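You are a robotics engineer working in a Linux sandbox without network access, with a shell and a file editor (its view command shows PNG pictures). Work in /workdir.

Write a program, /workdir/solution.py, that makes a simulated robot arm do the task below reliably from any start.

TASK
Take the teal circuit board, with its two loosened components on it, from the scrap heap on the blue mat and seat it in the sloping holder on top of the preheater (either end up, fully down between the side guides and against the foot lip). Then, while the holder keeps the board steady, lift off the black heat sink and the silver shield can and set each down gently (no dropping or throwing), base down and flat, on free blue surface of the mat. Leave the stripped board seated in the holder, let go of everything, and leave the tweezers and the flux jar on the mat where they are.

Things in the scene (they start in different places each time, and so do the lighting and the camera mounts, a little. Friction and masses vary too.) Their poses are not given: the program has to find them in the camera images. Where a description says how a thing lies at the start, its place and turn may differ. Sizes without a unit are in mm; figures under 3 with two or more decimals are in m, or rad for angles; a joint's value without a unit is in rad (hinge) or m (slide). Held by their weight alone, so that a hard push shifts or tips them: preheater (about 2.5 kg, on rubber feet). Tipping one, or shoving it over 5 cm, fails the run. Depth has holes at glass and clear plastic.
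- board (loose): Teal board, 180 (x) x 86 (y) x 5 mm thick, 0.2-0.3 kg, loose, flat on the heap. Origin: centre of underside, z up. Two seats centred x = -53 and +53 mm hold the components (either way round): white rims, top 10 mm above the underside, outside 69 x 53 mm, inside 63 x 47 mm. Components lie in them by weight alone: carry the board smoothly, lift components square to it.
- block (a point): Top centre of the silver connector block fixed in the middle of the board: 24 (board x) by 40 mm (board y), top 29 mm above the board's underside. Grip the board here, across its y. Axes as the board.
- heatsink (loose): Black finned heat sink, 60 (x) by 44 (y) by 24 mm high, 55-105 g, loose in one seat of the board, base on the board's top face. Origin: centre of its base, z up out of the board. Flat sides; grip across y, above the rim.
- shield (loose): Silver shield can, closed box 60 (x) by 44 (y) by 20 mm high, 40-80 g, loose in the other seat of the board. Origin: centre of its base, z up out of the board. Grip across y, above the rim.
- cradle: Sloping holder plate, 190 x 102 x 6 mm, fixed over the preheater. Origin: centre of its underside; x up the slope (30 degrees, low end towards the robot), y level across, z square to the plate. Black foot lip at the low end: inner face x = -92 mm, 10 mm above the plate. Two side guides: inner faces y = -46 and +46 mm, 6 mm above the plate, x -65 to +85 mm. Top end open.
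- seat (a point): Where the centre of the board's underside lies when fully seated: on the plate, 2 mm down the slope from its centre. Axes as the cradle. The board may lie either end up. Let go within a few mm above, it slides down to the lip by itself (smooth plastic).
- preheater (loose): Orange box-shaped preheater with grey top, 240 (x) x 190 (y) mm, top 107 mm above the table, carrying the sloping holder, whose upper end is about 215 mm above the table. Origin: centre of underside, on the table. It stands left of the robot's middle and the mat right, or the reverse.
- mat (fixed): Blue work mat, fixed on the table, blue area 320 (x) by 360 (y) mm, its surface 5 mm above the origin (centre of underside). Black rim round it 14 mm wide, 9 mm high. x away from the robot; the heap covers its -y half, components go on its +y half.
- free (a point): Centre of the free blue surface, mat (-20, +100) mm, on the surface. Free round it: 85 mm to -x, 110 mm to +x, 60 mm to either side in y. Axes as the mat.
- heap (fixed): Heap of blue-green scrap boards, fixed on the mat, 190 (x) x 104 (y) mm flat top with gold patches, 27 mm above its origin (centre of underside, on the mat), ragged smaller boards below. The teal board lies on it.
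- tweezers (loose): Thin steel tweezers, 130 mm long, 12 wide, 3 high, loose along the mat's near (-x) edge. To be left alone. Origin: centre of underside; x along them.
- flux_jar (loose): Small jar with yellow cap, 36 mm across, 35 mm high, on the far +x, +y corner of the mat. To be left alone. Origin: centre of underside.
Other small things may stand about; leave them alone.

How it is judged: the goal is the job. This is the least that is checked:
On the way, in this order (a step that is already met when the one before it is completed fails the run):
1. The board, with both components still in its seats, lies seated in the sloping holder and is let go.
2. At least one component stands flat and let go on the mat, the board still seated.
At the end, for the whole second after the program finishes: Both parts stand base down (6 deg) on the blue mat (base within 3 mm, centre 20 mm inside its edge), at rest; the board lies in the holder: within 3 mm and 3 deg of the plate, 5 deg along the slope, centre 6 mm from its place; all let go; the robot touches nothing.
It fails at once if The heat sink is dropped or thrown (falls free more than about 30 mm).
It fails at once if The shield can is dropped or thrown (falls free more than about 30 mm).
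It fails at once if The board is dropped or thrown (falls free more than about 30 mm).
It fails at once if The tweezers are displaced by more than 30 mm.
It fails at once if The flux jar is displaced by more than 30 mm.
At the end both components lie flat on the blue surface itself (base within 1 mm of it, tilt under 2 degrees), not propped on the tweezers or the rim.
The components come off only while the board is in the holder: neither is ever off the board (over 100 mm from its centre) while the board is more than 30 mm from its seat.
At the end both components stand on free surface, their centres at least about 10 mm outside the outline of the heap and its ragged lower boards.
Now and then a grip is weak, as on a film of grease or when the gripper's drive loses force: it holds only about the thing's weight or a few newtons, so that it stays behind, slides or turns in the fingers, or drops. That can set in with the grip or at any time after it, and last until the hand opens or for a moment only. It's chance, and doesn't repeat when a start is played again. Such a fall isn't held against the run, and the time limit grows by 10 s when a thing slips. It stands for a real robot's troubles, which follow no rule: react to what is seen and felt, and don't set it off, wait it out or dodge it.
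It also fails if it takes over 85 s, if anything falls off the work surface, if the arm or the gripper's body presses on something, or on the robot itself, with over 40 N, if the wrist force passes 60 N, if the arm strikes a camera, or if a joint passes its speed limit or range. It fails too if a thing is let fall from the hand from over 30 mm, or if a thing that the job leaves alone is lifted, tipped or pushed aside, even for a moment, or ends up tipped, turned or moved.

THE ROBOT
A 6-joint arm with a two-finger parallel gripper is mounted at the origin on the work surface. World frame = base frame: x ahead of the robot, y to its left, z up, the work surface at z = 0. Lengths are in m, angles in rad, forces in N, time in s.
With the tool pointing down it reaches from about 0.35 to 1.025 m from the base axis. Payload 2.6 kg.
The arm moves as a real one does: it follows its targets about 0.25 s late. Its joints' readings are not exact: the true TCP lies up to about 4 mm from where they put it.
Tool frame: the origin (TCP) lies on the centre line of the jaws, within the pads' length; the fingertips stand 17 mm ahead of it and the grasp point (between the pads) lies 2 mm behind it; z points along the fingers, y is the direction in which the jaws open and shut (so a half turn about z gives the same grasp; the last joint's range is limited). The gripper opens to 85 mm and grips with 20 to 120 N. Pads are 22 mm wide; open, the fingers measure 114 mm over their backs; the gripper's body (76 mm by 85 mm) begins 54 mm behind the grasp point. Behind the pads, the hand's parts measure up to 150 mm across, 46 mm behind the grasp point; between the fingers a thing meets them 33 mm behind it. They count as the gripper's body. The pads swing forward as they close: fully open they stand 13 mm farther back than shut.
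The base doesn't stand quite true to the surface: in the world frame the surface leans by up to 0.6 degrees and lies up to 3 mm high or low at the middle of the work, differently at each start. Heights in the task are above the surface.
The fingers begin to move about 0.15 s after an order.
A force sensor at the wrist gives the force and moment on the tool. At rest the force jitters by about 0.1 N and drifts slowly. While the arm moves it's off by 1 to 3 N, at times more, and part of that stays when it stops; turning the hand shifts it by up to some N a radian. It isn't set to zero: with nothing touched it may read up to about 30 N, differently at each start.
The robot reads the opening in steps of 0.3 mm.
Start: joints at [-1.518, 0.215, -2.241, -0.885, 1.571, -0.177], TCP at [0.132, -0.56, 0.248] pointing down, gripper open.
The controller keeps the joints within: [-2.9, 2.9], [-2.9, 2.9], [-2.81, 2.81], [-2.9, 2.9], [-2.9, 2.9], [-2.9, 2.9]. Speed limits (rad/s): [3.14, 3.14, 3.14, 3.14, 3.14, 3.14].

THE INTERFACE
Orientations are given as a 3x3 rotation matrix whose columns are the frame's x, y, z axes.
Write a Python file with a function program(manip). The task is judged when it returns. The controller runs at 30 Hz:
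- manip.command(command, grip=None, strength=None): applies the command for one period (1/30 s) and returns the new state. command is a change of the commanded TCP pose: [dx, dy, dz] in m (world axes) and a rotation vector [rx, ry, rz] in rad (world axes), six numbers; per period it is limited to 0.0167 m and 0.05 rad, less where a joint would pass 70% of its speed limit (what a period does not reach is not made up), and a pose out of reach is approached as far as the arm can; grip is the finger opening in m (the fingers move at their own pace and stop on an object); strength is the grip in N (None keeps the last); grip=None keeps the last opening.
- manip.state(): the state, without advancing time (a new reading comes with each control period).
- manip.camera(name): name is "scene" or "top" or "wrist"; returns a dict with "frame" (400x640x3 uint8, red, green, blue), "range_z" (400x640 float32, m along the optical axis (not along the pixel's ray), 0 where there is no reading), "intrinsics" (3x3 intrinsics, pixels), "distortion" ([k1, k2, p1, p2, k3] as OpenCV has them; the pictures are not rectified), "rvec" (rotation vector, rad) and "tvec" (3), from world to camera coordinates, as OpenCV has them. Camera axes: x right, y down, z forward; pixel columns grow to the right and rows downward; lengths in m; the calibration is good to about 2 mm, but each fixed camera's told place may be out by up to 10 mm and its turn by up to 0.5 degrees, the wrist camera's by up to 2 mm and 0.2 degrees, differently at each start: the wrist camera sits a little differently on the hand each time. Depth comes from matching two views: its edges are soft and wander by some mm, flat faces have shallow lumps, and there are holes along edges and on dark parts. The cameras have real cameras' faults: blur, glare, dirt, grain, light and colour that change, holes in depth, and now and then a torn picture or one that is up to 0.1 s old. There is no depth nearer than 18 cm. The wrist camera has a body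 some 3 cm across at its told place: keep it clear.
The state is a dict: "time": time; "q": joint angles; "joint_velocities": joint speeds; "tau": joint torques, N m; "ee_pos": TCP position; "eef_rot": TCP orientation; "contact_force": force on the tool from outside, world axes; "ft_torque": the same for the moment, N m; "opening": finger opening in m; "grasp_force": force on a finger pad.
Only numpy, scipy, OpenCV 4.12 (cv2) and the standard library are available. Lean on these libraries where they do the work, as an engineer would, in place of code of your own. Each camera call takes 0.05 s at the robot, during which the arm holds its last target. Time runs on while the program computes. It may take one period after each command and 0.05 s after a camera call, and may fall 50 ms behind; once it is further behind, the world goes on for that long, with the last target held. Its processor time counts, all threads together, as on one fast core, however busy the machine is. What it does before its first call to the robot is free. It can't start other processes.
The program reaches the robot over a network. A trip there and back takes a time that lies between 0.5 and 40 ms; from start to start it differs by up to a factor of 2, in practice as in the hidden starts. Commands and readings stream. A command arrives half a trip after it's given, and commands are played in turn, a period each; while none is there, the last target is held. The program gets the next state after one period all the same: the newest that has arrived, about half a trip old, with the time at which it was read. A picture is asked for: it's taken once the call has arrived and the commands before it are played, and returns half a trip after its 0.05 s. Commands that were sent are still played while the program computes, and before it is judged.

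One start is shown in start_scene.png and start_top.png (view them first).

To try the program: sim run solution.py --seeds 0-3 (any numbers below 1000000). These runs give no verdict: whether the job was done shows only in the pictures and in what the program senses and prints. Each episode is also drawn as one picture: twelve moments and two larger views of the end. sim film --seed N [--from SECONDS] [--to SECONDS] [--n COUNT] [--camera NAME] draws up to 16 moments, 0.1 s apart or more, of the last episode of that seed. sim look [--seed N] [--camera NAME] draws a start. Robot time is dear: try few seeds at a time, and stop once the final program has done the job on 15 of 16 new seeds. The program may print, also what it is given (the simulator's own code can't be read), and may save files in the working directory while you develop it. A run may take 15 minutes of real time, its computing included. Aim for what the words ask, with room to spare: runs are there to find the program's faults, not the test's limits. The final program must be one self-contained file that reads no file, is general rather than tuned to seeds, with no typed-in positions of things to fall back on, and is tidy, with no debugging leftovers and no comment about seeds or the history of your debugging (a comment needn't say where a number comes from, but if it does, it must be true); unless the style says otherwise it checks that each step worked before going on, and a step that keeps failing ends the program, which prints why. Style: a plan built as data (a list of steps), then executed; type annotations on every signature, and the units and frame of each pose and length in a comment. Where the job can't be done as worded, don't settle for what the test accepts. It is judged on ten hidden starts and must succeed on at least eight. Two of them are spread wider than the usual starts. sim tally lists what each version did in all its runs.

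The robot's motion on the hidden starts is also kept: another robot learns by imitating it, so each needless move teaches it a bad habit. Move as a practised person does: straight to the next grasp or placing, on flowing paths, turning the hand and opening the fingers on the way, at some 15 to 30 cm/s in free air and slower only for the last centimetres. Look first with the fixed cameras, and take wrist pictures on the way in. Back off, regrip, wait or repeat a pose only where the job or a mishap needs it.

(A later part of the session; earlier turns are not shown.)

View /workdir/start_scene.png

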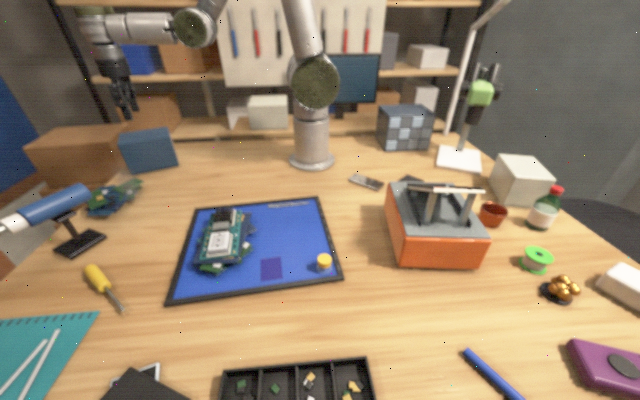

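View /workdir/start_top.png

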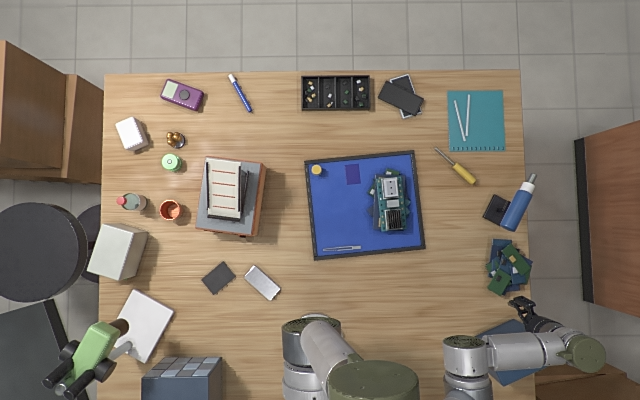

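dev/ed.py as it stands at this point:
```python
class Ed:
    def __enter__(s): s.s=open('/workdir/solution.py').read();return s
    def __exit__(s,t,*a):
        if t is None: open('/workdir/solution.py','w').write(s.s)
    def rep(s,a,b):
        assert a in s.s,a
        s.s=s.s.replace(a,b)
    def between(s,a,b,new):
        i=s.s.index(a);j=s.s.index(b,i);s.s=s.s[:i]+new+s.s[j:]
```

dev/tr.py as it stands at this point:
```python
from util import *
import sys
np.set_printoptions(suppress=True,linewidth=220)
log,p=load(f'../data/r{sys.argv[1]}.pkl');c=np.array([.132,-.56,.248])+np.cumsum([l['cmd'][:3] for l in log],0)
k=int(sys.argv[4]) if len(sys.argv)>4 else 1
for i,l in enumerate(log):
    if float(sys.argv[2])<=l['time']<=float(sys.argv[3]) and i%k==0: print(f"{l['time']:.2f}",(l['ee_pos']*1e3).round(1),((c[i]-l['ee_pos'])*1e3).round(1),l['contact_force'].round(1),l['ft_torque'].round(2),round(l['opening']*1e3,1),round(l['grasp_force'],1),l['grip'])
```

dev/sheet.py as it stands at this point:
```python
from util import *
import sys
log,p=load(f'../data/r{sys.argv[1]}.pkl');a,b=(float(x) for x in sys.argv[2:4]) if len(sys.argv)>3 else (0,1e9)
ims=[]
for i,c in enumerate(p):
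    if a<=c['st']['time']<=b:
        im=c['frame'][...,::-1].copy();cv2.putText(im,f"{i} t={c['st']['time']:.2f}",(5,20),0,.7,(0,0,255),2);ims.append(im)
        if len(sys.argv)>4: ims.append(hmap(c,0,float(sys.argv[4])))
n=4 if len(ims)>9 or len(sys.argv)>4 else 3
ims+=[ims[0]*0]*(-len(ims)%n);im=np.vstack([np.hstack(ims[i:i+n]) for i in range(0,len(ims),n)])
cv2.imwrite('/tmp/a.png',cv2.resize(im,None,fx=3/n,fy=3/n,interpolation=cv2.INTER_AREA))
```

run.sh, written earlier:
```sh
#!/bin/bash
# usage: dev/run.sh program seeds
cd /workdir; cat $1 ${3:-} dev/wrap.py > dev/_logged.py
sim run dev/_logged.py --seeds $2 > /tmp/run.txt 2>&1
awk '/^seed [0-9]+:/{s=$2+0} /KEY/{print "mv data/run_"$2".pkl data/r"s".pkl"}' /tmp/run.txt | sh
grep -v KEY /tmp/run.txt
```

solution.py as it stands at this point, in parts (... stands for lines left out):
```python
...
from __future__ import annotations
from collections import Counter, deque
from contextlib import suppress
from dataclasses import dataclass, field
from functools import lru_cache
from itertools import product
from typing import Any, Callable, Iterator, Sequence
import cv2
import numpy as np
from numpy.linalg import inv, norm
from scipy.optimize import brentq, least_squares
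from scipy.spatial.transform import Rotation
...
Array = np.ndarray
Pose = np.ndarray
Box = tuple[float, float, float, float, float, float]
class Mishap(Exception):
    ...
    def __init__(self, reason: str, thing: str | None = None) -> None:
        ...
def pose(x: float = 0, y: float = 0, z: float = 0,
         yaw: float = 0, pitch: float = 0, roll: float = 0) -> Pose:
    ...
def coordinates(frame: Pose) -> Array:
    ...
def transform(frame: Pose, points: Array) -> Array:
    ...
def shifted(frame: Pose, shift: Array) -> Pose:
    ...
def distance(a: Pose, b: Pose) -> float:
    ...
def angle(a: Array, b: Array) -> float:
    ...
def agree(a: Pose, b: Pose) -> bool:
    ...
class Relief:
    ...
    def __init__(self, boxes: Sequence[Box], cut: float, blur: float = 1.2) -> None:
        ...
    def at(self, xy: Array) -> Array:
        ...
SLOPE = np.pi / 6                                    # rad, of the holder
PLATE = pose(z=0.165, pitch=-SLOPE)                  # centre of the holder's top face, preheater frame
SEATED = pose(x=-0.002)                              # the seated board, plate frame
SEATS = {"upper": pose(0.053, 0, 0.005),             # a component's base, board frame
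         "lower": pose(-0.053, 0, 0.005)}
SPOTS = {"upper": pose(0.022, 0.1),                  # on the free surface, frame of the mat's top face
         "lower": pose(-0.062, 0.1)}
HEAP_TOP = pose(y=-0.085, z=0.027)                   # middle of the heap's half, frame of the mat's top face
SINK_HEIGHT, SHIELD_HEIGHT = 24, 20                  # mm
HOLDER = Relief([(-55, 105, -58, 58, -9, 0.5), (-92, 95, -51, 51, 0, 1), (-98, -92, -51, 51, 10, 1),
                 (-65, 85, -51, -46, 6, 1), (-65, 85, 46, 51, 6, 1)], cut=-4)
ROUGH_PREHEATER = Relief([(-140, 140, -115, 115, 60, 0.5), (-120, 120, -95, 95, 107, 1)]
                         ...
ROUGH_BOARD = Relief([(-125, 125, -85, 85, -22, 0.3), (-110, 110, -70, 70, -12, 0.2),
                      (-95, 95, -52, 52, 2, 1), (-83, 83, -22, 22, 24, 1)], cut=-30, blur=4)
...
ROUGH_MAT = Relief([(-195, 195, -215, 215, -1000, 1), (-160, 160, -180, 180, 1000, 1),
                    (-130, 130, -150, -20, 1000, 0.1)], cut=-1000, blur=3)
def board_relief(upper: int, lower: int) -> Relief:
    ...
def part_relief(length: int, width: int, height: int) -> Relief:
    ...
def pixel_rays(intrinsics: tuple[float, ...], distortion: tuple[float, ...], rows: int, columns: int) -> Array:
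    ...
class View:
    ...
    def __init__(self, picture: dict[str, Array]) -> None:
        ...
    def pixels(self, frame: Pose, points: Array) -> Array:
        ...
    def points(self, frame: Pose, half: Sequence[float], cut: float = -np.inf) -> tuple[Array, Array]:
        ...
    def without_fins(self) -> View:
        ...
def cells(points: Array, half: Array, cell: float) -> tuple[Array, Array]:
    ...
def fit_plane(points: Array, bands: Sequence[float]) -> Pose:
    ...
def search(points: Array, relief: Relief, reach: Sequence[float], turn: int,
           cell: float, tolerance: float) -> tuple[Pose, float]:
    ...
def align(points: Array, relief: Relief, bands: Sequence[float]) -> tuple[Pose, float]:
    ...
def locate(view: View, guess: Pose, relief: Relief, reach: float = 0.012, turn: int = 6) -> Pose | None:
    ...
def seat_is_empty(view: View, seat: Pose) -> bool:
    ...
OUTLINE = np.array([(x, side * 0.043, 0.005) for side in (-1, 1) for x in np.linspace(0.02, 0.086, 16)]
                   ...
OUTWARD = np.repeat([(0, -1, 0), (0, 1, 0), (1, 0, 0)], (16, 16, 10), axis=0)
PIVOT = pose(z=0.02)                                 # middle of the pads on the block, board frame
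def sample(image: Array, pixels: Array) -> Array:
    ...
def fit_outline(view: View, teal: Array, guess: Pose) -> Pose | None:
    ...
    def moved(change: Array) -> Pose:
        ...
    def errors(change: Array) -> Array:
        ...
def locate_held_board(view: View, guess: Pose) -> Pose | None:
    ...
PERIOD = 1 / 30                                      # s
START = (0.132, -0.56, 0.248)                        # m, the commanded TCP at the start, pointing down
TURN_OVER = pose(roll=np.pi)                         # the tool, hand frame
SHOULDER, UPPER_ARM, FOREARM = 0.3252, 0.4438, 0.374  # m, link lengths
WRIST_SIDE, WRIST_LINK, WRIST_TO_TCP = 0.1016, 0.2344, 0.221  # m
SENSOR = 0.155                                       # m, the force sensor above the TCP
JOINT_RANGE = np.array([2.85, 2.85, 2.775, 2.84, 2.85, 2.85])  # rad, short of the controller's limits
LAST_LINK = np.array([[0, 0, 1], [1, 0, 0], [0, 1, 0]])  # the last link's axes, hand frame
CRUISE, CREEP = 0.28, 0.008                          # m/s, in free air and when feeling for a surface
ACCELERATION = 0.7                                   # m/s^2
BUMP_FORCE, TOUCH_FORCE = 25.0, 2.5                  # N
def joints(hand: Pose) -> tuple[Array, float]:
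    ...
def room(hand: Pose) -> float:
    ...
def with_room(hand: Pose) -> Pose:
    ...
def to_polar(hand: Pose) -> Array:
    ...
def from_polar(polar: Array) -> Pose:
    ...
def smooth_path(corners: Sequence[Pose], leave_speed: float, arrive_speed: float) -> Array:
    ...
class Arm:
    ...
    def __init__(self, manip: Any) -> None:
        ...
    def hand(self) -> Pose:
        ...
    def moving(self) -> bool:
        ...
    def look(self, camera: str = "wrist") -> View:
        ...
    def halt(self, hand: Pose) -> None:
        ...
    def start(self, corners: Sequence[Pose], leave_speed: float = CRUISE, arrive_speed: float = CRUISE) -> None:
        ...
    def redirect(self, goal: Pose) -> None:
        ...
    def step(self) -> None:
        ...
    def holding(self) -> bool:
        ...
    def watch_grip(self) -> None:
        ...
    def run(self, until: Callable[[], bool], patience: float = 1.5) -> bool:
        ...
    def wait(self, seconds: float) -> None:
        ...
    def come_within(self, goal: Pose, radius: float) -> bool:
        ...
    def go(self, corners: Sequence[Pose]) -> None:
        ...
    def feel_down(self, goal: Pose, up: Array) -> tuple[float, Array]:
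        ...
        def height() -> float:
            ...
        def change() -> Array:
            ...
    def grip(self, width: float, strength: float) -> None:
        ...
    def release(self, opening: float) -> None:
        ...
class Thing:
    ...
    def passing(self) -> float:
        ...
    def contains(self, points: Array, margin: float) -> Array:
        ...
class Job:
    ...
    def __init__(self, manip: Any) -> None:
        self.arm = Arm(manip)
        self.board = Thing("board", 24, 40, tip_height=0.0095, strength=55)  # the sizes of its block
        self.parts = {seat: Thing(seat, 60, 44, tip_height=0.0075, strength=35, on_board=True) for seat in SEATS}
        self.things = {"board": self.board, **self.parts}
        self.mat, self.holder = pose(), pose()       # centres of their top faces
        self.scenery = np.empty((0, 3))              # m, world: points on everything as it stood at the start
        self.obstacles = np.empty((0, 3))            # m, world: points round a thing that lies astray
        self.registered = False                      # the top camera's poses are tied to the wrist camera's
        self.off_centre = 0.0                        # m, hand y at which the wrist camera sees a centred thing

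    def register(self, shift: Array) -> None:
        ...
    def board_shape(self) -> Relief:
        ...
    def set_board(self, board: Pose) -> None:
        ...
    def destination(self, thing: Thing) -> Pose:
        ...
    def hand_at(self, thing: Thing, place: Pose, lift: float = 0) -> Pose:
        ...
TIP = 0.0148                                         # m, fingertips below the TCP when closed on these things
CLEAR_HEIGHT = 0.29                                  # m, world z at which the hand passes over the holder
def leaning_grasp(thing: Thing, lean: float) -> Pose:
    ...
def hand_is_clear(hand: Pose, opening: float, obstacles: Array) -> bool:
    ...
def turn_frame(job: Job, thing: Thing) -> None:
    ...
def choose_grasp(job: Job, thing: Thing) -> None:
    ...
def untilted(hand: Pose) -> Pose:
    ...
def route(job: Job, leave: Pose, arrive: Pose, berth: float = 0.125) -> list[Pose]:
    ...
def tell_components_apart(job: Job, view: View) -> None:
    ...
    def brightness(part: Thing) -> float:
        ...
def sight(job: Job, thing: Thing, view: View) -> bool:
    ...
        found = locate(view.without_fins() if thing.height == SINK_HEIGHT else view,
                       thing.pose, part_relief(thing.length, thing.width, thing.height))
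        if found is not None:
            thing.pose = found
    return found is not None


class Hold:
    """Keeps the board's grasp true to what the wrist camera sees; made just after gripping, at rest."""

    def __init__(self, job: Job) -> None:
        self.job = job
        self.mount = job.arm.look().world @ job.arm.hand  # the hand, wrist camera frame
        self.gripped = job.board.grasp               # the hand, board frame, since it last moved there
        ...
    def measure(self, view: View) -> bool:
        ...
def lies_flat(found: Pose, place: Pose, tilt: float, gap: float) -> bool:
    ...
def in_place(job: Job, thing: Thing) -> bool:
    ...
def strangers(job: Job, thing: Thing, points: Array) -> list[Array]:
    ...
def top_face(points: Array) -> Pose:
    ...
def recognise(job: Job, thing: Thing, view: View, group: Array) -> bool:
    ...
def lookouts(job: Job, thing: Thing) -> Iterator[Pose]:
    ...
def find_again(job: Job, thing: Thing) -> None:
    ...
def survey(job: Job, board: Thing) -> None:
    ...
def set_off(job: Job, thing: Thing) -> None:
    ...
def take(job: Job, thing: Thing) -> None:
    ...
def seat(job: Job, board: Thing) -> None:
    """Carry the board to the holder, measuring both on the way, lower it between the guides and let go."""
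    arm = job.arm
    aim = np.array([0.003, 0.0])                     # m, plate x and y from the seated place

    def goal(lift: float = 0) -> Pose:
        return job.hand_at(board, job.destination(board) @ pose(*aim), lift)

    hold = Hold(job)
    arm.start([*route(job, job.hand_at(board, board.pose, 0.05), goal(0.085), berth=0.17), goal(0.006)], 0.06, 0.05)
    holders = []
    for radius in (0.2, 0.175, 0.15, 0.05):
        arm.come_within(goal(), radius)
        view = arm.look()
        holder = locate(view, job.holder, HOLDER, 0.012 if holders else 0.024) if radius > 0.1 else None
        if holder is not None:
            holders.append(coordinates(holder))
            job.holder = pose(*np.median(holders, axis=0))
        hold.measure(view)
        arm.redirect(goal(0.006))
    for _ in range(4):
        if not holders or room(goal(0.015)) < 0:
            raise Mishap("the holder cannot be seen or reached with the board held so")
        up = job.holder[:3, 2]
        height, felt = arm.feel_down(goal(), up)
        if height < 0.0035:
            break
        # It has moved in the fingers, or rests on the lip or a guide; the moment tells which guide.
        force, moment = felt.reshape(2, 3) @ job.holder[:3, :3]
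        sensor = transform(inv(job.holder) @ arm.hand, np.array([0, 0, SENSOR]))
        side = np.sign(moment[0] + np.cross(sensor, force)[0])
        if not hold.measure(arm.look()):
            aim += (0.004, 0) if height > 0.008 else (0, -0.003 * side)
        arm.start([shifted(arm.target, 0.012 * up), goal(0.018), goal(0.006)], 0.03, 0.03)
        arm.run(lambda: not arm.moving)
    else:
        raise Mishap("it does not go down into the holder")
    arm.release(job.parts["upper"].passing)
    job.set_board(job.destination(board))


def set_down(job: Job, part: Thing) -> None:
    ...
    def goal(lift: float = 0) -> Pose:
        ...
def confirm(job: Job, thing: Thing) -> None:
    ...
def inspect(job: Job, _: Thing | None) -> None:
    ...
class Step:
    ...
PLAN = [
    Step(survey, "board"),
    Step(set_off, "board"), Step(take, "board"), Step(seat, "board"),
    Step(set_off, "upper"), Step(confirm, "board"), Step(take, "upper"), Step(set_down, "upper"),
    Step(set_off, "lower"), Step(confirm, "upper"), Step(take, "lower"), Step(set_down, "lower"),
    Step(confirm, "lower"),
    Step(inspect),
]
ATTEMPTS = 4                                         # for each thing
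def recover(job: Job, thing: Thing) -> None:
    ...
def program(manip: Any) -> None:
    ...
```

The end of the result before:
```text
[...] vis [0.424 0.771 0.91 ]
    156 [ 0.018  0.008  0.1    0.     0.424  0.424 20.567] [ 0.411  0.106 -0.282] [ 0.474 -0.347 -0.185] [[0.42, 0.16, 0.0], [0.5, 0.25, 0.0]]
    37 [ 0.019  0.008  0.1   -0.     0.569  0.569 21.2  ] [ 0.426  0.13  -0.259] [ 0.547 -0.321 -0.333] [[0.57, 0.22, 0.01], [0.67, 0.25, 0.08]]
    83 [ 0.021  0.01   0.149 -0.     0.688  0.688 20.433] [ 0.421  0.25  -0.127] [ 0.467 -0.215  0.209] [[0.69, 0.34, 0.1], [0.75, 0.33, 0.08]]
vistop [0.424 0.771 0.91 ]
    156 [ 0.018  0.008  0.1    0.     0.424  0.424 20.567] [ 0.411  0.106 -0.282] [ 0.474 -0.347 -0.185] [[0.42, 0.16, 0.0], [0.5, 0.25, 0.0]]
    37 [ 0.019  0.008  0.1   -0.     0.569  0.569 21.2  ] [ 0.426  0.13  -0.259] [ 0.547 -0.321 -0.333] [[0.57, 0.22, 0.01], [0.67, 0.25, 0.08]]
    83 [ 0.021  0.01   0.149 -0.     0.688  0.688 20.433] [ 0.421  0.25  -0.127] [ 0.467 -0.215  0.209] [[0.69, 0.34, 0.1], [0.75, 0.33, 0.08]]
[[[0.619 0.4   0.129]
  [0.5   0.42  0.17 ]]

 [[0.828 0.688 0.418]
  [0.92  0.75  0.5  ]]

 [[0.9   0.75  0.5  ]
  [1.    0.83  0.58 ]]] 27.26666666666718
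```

```bash
cd /workdir/dev; python3 - <<'E'
from ed import Ed
with Ed() as e:
    e.between("    hold = Hold(job)\n","        up = job.holder[:3, 2]\n",'''    def aside() -> float:
        return (inv(job.holder) @ arm.hand)[1, 3]

    hold = Hold(job)
    arm.start([*route(job, job.hand_at(board, board.pose, 0.05), goal(0.085), berth=0.17), goal(0.006)], 0.06, 0.05)
    for offset in (0.18, 0.15, 0.12):                # m, to the side, where the board does not hide the holder
        arm.run(lambda: abs(aside()) < offset)
        view = arm.look()
        sight_holder(job, view)
        hold.measure(view)
        arm.redirect(goal(0.006))
    if not job.holder_sightings:
        beside = untilted(shifted(goal(0.12), np.copysign(0.16, aside()) * job.holder[:3, 1]))
        arm.go([shifted(arm.target, np.array([0, 0, max(0, beside[2, 3] - arm.target[2, 3])])), beside])
        sight_holder(job, arm.look())
        if not job.holder_sightings:
            raise Mishap("the wrist camera does not show the holder")
        arm.start([goal(0.085), goal(0.006)], arrive_speed=0.05)
    arm.come_within(goal(), 0.055)
    hold.measure(arm.look())
    arm.redirect(goal(0.006))
    for _ in range(4):
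        if room(goal(0.015)) < 0:
            raise Mishap("the arm cannot reach the holder with the board held so")
''')
    e.rep('''class Hold:''','''def sight_holder(job: Job, view: View) -> None:
    """Update the holder's pose to the median of the wrist views that have shown it."""
    found = locate(view, job.holder, HOLDER, *(() if job.holder_sightings else (0.027, 9)))
    if found is not None:
        job.holder_sightings.append(coordinates(found))
        job.holder = pose(*np.median(job.holder_sightings[-3:], axis=0))


class Hold:''')
    e.rep("        self.scenery = np.empty","        self.holder_sightings: list[Array] = []      # the holder's coordinates in each wrist view, world\n        self.scenery = np.empty")
E
OPENBLAS_NUM_THREADS=1 python3 dry.py 200 | tail -22; cd ..;  cat > dev/go.sh <<'E'
cd /workdir; dev/run.sh solution.py $1 "dev/dbg.py $2" > /tmp/full.txt; cat /tmp/full.txt >> data/all.txt; grep -vE "loc [BHP] \[|held \[|GRIP|INPLACE (upper|lower) True|printed|drawn" /tmp/full.txt | sed -E 's/(TOUCH \S+).*/\1/; s/peaks.*limit\)://'
E
sh dev/go.sh 15,18,20,28-32
```

```text
    156 [ 0.018  0.008  0.1    0.     0.91   0.91  20.567] [ 0.411  0.106 -0.282] [ 0.474 -0.347 -0.185] [[0.91, 0.62, 0.28], [1.0, 0.67, 0.33]]
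    37 [ 0.019  0.008  0.1   -0.     0.924  0.924 21.2  ] [ 0.426  0.13  -0.259] [ 0.547 -0.321 -0.333] [[0.92, 0.65, 0.33], [1.0, 0.75, 0.42]]
cmdroom [-0.01  -0.001  0.037]
    177 [ 0.024  0.009  0.126 -0.01   0.986  0.986 20.533] [0.488 0.24  0.026] [ 0.619 -0.196  0.209] [[0.99, 0.71, 0.44], [1.0, 0.75, 0.42]]
    187 [ 0.024  0.013  0.167 -0.009  0.965  0.965 20.967] [ 0.498  0.216 -0.13 ] [ 0.562 -0.299 -0.302] [[0.97, 0.72, 0.43], [1.0, 0.75, 0.42]]
    166 [ 0.021  0.013  0.184 -0.006  0.972  0.972 22.733] [ 0.452  0.27  -0.177] [ 0.576 -0.326  0.327] [[0.97, 0.69, 0.38], [1.0, 0.75, 0.42]]
vis [0.736 0.792 0.924]
    89 [ 0.02   0.013  0.186  0.097  0.736  0.736 22.133] [ 0.602  0.277 -0.317] [ 0.531 -0.385 -0.164] [[0.74, 0.63, 0.39], [1.0, 0.75, 0.42]]
    40 [ 0.02   0.012  0.186  0.153  0.743  0.743 23.1  ] [ 0.583  0.334 -0.291] [ 0.532 -0.385  0.176] [[0.74, 0.61, 0.4], [1.0, 0.75, 0.42]]
    7 [ 0.022  0.012  0.182  0.094  0.757  0.757 21.833] [ 0.634  0.289 -0.181] [ 0.464 -0.37  -0.194] [[0.76, 0.61, 0.43], [0.92, 0.67, 0.42]]
vistop [0.736 0.792 0.924]
    89 [ 0.02   0.013  0.186  0.097  0.736  0.736 22.133] [ 0.602  0.277 -0.317] [ 0.531 -0.385 -0.164] [[0.74, 0.63, 0.39], [1.0, 0.75, 0.42]]
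    40 [ 0.02   0.012  0.186  0.153  0.743  0.743 23.1  ] [ 0.583  0.334 -0.291] [ 0.532 -0.385  0.176] [[0.74, 0.61, 0.4], [1.0, 0.75, 0.42]]
    7 [ 0.022  0.012  0.182  0.094  0.757  0.757 21.833] [ 0.634  0.289 -0.181] [ 0.464 -0.37  -0.194] [[0.76, 0.61, 0.43], [0.92, 0.67, 0.42]]
[[[0.76  0.59  0.37 ]
  [0.828 0.67  0.42 ]]

 [[0.84  0.638 0.4  ]
  [1.    0.67  0.42 ]]

 [[0.92  0.715 0.445]
  [1.    0.75  0.5  ]]] 27.26666666666718
seed 15: ran (25.49 s, 0.18 s of it while the program computed)
   {'wrist_N': 10.29, 'joint_speed': 0.58}
    9.30 TOUCH 0.5
    10.17 INPLACE board True [-1.7 -0.2  0.5  0.1 -0.2 -0.1]
    15.22 TOUCH 0.4
    23.05 TOUCH -0.0
    The board is seated and both components stand on the mat.
seed 18: ran (32.38 s, 0.34 s of it while the program computed)
   {'wrist_N': 9.04, 'joint_speed': 0.49}
    8.90 TOUCH 11.5
    10.88 TOUCH 1.0
    11.74 INPLACE board True [-0.2  0.5 -0.1 -0.3 -0.1 -0.1]
    16.17 WEAK 14.3
    16.23 weak over 40.0
    17.13 TOUCH 3.6
    21.95 WEAK 11.9
    22.1 s, set_down (lower): the grip is too weak to carry it
    22.15 weak over 35.6
    23.82 INPLACE lower False [ -17.4 -537.1  139.9    7.3  -29.9   -0.2]
    29.95 TOUCH 0.4
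    The board is seated and both components stand on the mat.
seed 20: ran (26.82 s, 0.14 s of it while the program computed)
   {'wrist_N': 11.71, 'joint_speed': 0.52}
    9.36 TOUCH 0.4
    10.22 INPLACE board True [-0.9  0.7  0.2 -0.4 -0.  -0.1]
    15.86 TOUCH 0.0
    24.39 TOUCH 0.0
    The board is seated and both components stand on the mat.
seed 28: ran (23.08 s, 0.17 s of it while the program computed)
   {'wrist_N': 12.86, 'joint_speed': 0.45}
    8.51 TOUCH 0.2
    9.38 INPLACE board True [-1.6 -0.   0.3 -0.2 -0.1 -0.3]
    14.05 TOUCH 0.5
    20.64 TOUCH 0.2
    The board is seated and both components stand on the mat.
seed 29: ran (28.17 s, 0.15 s of it while the program computed)
   {'wrist_N': 22.01, 'joint_speed': 0.52}
    8.73 TOUCH 0.3
    9.60 INPLACE board True [ 0.  -0.2  0.1 -0.1  0.  -0.3]
    11.39 WEAK 5.5
    11.5 s, set_down (upper): the grip is too weak to carry it
    13.09 INPLACE upper False [-40.4 236.4 190.6   0.1 -30.1   0.1]
    18.30 TOUCH 0.1
    25.73 TOUCH 0.2
    The board is seated and both components stand on the mat.
seed 30: ran (25.39 s, 0.28 s of it while the program computed)
   {'wrist_N': 9.27, 'joint_speed': 0.53}
    9.43 TOUCH -0.2
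    10.29 INPLACE board True [-0.7  0.2 -0.  -0.2 -0.1 -0.2]
    15.16 TOUCH 1.0
    22.97 TOUCH 0.8
    The board is seated and both components stand on the mat.
seed 31: ran (29.27 s, 0.31 s of it while the program computed)
   {'wrist_N': 8.09, 'joint_speed': 0.36}
    10.82 TOUCH -0.8
    11.68 INPLACE board True [ 1.  -0.  -0.5 -0.5  0.  -0.1]
    17.58 TOUCH 1.2
    26.86 TOUCH 1.4
    The board is seated and both components stand on the mat.
seed 32: ran (38.09 s, 0.37 s of it while the program computed)
   {'wrist_N': 14.93, 'joint_speed': 0.55}
    9.53 TOUCH -0.3
    10.39 INPLACE board True [ 0.1  0.2  0.1 -0.3 -0.1 -0.1]
    12.12 WEAK 5.4
    12.2 s, set_down (upper): the grip is too weak to carry it
    12.25 weak over 34.3
    13.72 INPLACE upper False [  23.8 -410.   191.2    6.9  -29.7   -0.2]
    19.12 TOUCH 0.8
    23.58 WEAK 14.6
    23.7 s, set_down (lower): the grip is too weak to carry it
    23.75 weak over 41.2
    25.22 loc P None d None
    26.73 loc P None d None
    26.73 loc P None d None
    26.73 loc P None d None
    26.73 loc P None d None
    26.73 loc P None d None
    27.63 loc P None d None
    27.63 INPLACE lower False [-186.8 -456.8   -0.2   26.5    0.4   -0.2]
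    35.66 TOUCH 0.7
    The board is seated and both components stand on the mat.
8 run
```

```bash
cd /workdir/dev; sed -n '/^seed 18: /,/INPLACE/p' /tmp/full.txt; sed -n '/^seed 32: /,/^The/p' /tmp/full.txt | tail -32; python3 tr.py 32 23.3 25 2;  python3 tr.py 29 11.2 12.4 2; python3 sheet.py 32 22 38 .2; cp /tmp/a.png /tmp/b.png; python3 sheet.py 18 4 12; sim film --seed 32 --from 23.2 --to 25.2 --n 12 --camera wrist
```

View /tmp/b.png

View /tmp/a.png

```text
seed 18: ran (32.38 s, 0.34 s of it while the program computed)
  peaks (forces smoothed over 0.04 s; joint_speed as a share of its limit): {'wrist_N': 9.04, 'joint_speed': 0.49}
  printed:
    3.44 loc B [471.   55.6  34.3  10.8  -0.2   0.2] d [-6.3  0.9 16.6  1.8  0.3 -0.2]
    3.85 loc B [470.9  54.7  34.6  10.8  -0.1  -0. ] d [-0.3 -0.9  0.2 -0.1  0.  -0.2]
    5.39 GRIP 38.8 59.6 pitch 5.8
    7.17 loc H [ 419.9 -282.7  166.1    1.6  -30.2    0.2] d [ 5.6 -1.1 -1.1  1.6  0.2  0.6]
    7.17   held [ 1.3 -0.9  0.5  0.3 -0.8 -0. ]
    7.31 loc H [ 419.9 -282.5  165.7    1.5  -30.2    0.3] d [-0.1  0.3 -0.3 -0.1 -0.   0. ]
    7.31   held [ 0.1 -0.   3.2 -0.   1.3 -0. ]
    7.55 loc H [ 419.9 -282.7  165.5    1.3  -30.1    0.4] d [-0.2 -0.1 -0.4 -0.2  0.1 -0. ]
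    7.55   held [ 0.1  0.1  3.1 -0.2  0.3  0. ]
    8.26   held [-0.   0.1 -0.2  0.   0.2  0. ]
    8.90 TOUCH 11.5 [-3.5   1.63  7.7   0.53  0.9   0.11] [-2.3  0.2  8.6  0.   0.2 -0.1]
    8.90   held [-0.6  0.1 -2.4 -0.1  1.3  0. ]
    10.88 TOUCH 1.0 [-1.16  0.38  3.27  0.23  0.24  0.06] [ 0.1  0.4  1.  -0.  -0.1  0. ]
    11.74 loc B [ 418.  -282.2  164.6    1.2  -30.3    0.4] d [-0.2  0.5 -0.1 -0.3 -0.1 -0.1]
    11.74 INPLACE board True [-0.2  0.5 -0.1 -0.3 -0.1 -0.1]
    19.12 TOUCH 0.8 [-0.9  -0.02  3.04 -0.12  0.24 -0.01] [-0.2  0.2  0.8 -0.  -0.1 -0. ]
    19.98 loc P [579.2 253.3   7.   -3.4  -0.    0. ] d [ 0.1  0.9  0.7 -0.4  0.3 -0.4]
    19.98 INPLACE upper True [ 0.1  0.9  0.7 -0.4  0.3 -0.4]
    21.77 loc B [ 537.6 -162.5  165.4    3.2  -30.     0.3] d [ 0.5 -0.9 -0.1 -0.3 -0.   0.1]
    23.32 GRIP 43.2 37.8 pitch -27.1
    23.58 WEAK 14.6
    23.7 s, set_down (lower): the grip is too weak to carry it
    23.75 weak over 41.2
    25.22 loc P None d None
    26.73 loc P None d None
    26.73 loc P None d None
    26.73 loc P None d None
    26.73 loc P None d None
    26.73 loc P None d None
    27.63 loc P None d None
    27.63 loc P [ 284.7 -189.6    1.5   23.5    0.1   -0.6] d [ 1.2 -1.8  1.   0.4 -0.4  0.9]
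    27.63 INPLACE lower False [-186.8 -456.8   -0.2   26.5    0.4   -0.2]
    29.77 loc P [ 286.3 -188.5    2.   -67.5    0.3    0.2] d [-0.3  1.9  0.5 -1.   0.3  0.2]
    31.18 GRIP 58.8 38.4 pitch 21.2
    35.66 TOUCH 0.7 [-1.33 -0.51  5.3  -0.23  0.73  0.01] [-0.5  0.3  0.6 -0.  -0.   0. ]
    36.52 loc P [496.7 257.3   7.4  -3.   -0.4  -0.3] d [ 1.5  0.7  1.1 -0.  -0.1 -0.7]
    36.52 INPLACE lower True [ 1.5  0.7  1.1 -0.  -0.1 -0.7]
    The board is seated and both components stand on the mat.
seed 15 drawn, picture: /workdir/pics/film_58_15.png
seed 18 drawn, picture: /workdir/pics/film_58_18.png
seed 20 drawn, picture: /workdir/pics/film_58_20.png
seed 28 drawn, picture: /workdir/pics/film_58_28.png
seed 29 drawn, picture: /workdir/pics/film_58_29.png
seed 30 drawn, picture: /workdir/pics/film_58_30.png
seed 31 drawn, picture: /workdir/pics/film_58_31.png
seed 32 drawn, picture: /workdir/pics/film_58_32.png
8 run
23.32 [ 477.8 -166.1  164.1] [ 0.4 -0.  -0.9] [ 4.8 -4.8 13.8] [0.06 0.37 0.04] 43.2 37.8 0.0
23.38 [ 477.8 -166.   164.1] [-0.4 -0.2  1.1] [ 4.3 -4.8 15. ] [-0.03  0.36 -0.02] 43.2 38.0 0.0
23.45 [ 477.8 -166.1  164.1] [-1.9 -0.5  4.6] [ 4.4 -5.  15.4] [-0.02  0.35 -0.01] 43.2 38.0 0.0
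23.52 [ 477.8 -166.   164. ] [-3.5 -0.8  8.4] [ 4.4 -5.  14.8] [-0.08  0.29 -0.02] 43.2 37.9 0.0
23.58 [ 477.8 -165.9  164.1] [-5.2 -1.3 12.3] [ 6.6 -4.5  9. ] [-0.05  0.38 -0.02] 43.5 14.6 0.0
23.65 [ 477.6 -165.6  166.3] [-7.8 -2.1 16.7] [ 6.8 -4.8  9.4] [-0.08  0.34 -0.03] 43.9 10.3 0.0
23.72 [ 476.2 -165.3  169.6] [-3.2 -1.8  5.9] [ 7.  -4.8  9.9] [-0.05  0.32 -0.02] 43.9 9.9 0.0
23.78 [ 474.1 -165.7  174. ] [ 3.6 -0.3 -9.9] [ 6.4 -4.8  8.9] [-0.07  0.45 -0.02] 42.8 41.2 0.0
23.85 [ 474.3 -166.   177.8] [  3.5  -0.1 -13.7] [ 7.  -4.3 14.7] [-0.06  0.13 -0.03] 42.8 41.3 0.0
23.92 [ 473.1 -165.6  173.5] [ 4.7 -0.5 -9.4] [ 5.3 -4.9  8.8] [-0.06  0.52 -0.01] 42.8 41.3 0.0
23.98 [ 474.1 -165.9  171.1] [ 3.7 -0.1 -7. ] [ 7.2 -4.2  9.9] [-0.02  0.33 -0.  ] 42.8 41.3 0.0
24.05 [ 474.8 -166.7  168.5] [ 3.   0.7 -4.4] [ 2.9 -3.6 16.2] [0.28 0.76 0.11] 42.8 42.2 0.064
24.12 [ 475.5 -167.   168.2] [ 2.3  0.9 -4.1] [-4.4 -3.4 25.1] [0.36 1.59 0.16] 42.8 43.3 0.064
24.18 [ 476.2 -166.9  167.2] [ 1.6  0.8 -3.2] [ 7.5 -4.6 11.9] [-0.03  0.2  -0.01] 45.2 0.0 0.064
24.25 [ 476.2 -166.5  165.2] [ 1.4  0.4 -0.5] [ 6.1 -4.5  9.3] [-0.06  0.34 -0.02] 54.7 0.0 0.064
24.32 [ 476.6 -166.3  165.1] [-0.4 -0.1  3. ] [ 6.4 -4.6 11. ] [-0.05  0.26 -0.02] 63.6 0.0 0.064
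24.38 [ 476.8 -166.1  165. ] [-2.9 -0.7  9.4] [ 6.4 -4.4 10.5] [-0.05  0.27 -0.02] 63.9 0.0 0.064
24.45 [ 476.8 -166.2  165.1] [-6.4 -1.3 18.5] [ 6.8 -4.3  9.9] [-0.05  0.3  -0.02] 63.9 0.0 0.064
24.52 [ 477.  -166.8  167.5] [-11.2  -1.6  28.2] [ 7.  -5.5 10.3] [-0.11  0.26 -0.05] 63.9 0.0 0.064
24.58 [ 475.5 -165.9  172.1] [-15.3  -3.6  38.6] [ 6.9 -4.2 10.2] [-0.02  0.27 -0.01] 63.9 0.0 0.064
24.65 [ 472.8 -166.7  179.1] [-17.3  -4.2  45.4] [ 6.9 -4.  11.1] [-0.06  0.27 -0.02] 63.9 0.0 0.064
24.72 [ 469.2 -167.8  188.7] [-16.4  -4.9  47.4] [ 7.  -4.4  9.9] [-0.06  0.29 -0.03] 63.9 0.0 0.064
24.78 [ 465.5 -169.1  200.6] [-15.2  -4.8  43.5] [ 6.2 -5.1 11.1] [-0.05  0.27 -0.02] 63.9 0.0 0.064
24.85 [ 462.1 -170.5  213.2] [-13.6  -4.1  35.9] [ 7.  -4.7 11.5] [-0.05  0.27 -0.03] 63.9 0.0 0.064
24.92 [ 459.  -171.9  224.9] [-11.2  -3.1  26.2] [ 7.  -4.7 12. ] [-0.06  0.26 -0.03] 63.9 0.0 0.064
24.98 [ 456.1 -172.9  234.8] [-8.4 -2.1 16.4] [ 7.  -5.3 11.5] [-0.06  0.26 -0.03] 63.9 0.0 0.064
11.26 [444.8 146.8 218. ] [-0.7 -0.2  1. ] [-14.5  12.7  -0.4] [-0.14  0.35  0.22] 42.8 38.1 0.0
11.32 [444.8 146.8 218. ] [-2.6 -0.   4.5] [-14.   12.5  -1.1] [-0.13  0.25  0.23] 42.8 38.0 0.0
11.39 [444.6 146.7 217.7] [-4.4  0.2  8.3] [-12.5  12.7  -4.1] [-0.15  0.14  0.22] 43.9 5.5 0.0
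11.46 [444.3 146.6 217.9] [-6.3  0.6 12. ] [-11.3  12.3  -4.9] [-0.14  0.08  0.22] 43.9 2.2 0.0
11.53 [443.5 146.5 219.8] [ 1.3  0.3 -1.8] [-12.2  12.6  -5. ] [-0.11  0.14  0.22] 43.9 1.9 0.0
11.59 [443.6 146.6 224. ] [ 1.2  0.2 -6. ] [-12.8  11.8  -3.5] [-0.2   0.14  0.2 ] 43.9 1.5 0.0
11.66 [443.7 146.4 223.8] [ 1.1  0.4 -5.8] [-12.   12.8  -4.3] [-0.13  0.07  0.22] 43.9 1.5 0.0
11.72 [443.6 146.7 222.8] [ 1.3  0.1 -4.8] [-13.1  13.6  -3.5] [-0.1   0.17  0.23] 43.9 1.6 0.0
11.79 [444.3 146.3 222. ] [ 0.5  0.5 -4. ] [-11.9  12.7  -3.7] [-0.17  0.09  0.21] 43.9 1.9 0.064
11.86 [444.3 146.5 220.7] [ 0.5  0.3 -2.6] [-13.   12.5  -3.9] [-0.17  0.14  0.21] 43.9 2.1 0.064
11.93 [444.6 146.5 219.9] [ 0.3  0.3 -1.9] [-12.7  12.3  -3.9] [-0.18  0.1   0.22] 43.9 2.2 0.064
11.99 [444.6 146.5 219.3] [ 0.2  0.3 -1.3] [-12.6  13.   -3.7] [-0.15  0.11  0.22] 49.6 0.0 0.064
12.06 [444.7 146.5 219. ] [-0.4  0.3  1. ] [-12.4  12.7  -3.9] [-0.16  0.12  0.21] 59.5 0.0 0.064
12.12 [444.7 146.5 218.9] [-1.8  0.5  6.2] [-12.4  12.8  -4.1] [-0.16  0.1   0.21] 63.9 0.0 0.064
12.19 [444.7 146.6 219. ] [-3.9  0.6 14.2] [-12.7  12.9  -3.6] [-0.15  0.12  0.22] 63.9 0.0 0.064
12.26 [444.1 146.2 219.1] [-6.2  1.3 25. ] [-11.8  12.1  -4.9] [-0.19  0.1   0.2 ] 63.9 0.0 0.064
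12.32 [442.3 146.2 221.5] [-8.4  1.7 36.6] [-12.9  13.2  -5.3] [-0.14  0.13  0.22] 63.9 0.0 0.064
12.39 [440.1 146.  226.7] [-12.6   2.5  46.1] [-11.8  12.5  -5. ] [-0.15  0.09  0.22] 63.9 0.0 0.064
picture: /workdir/dev/pics/part_0_32.png
```

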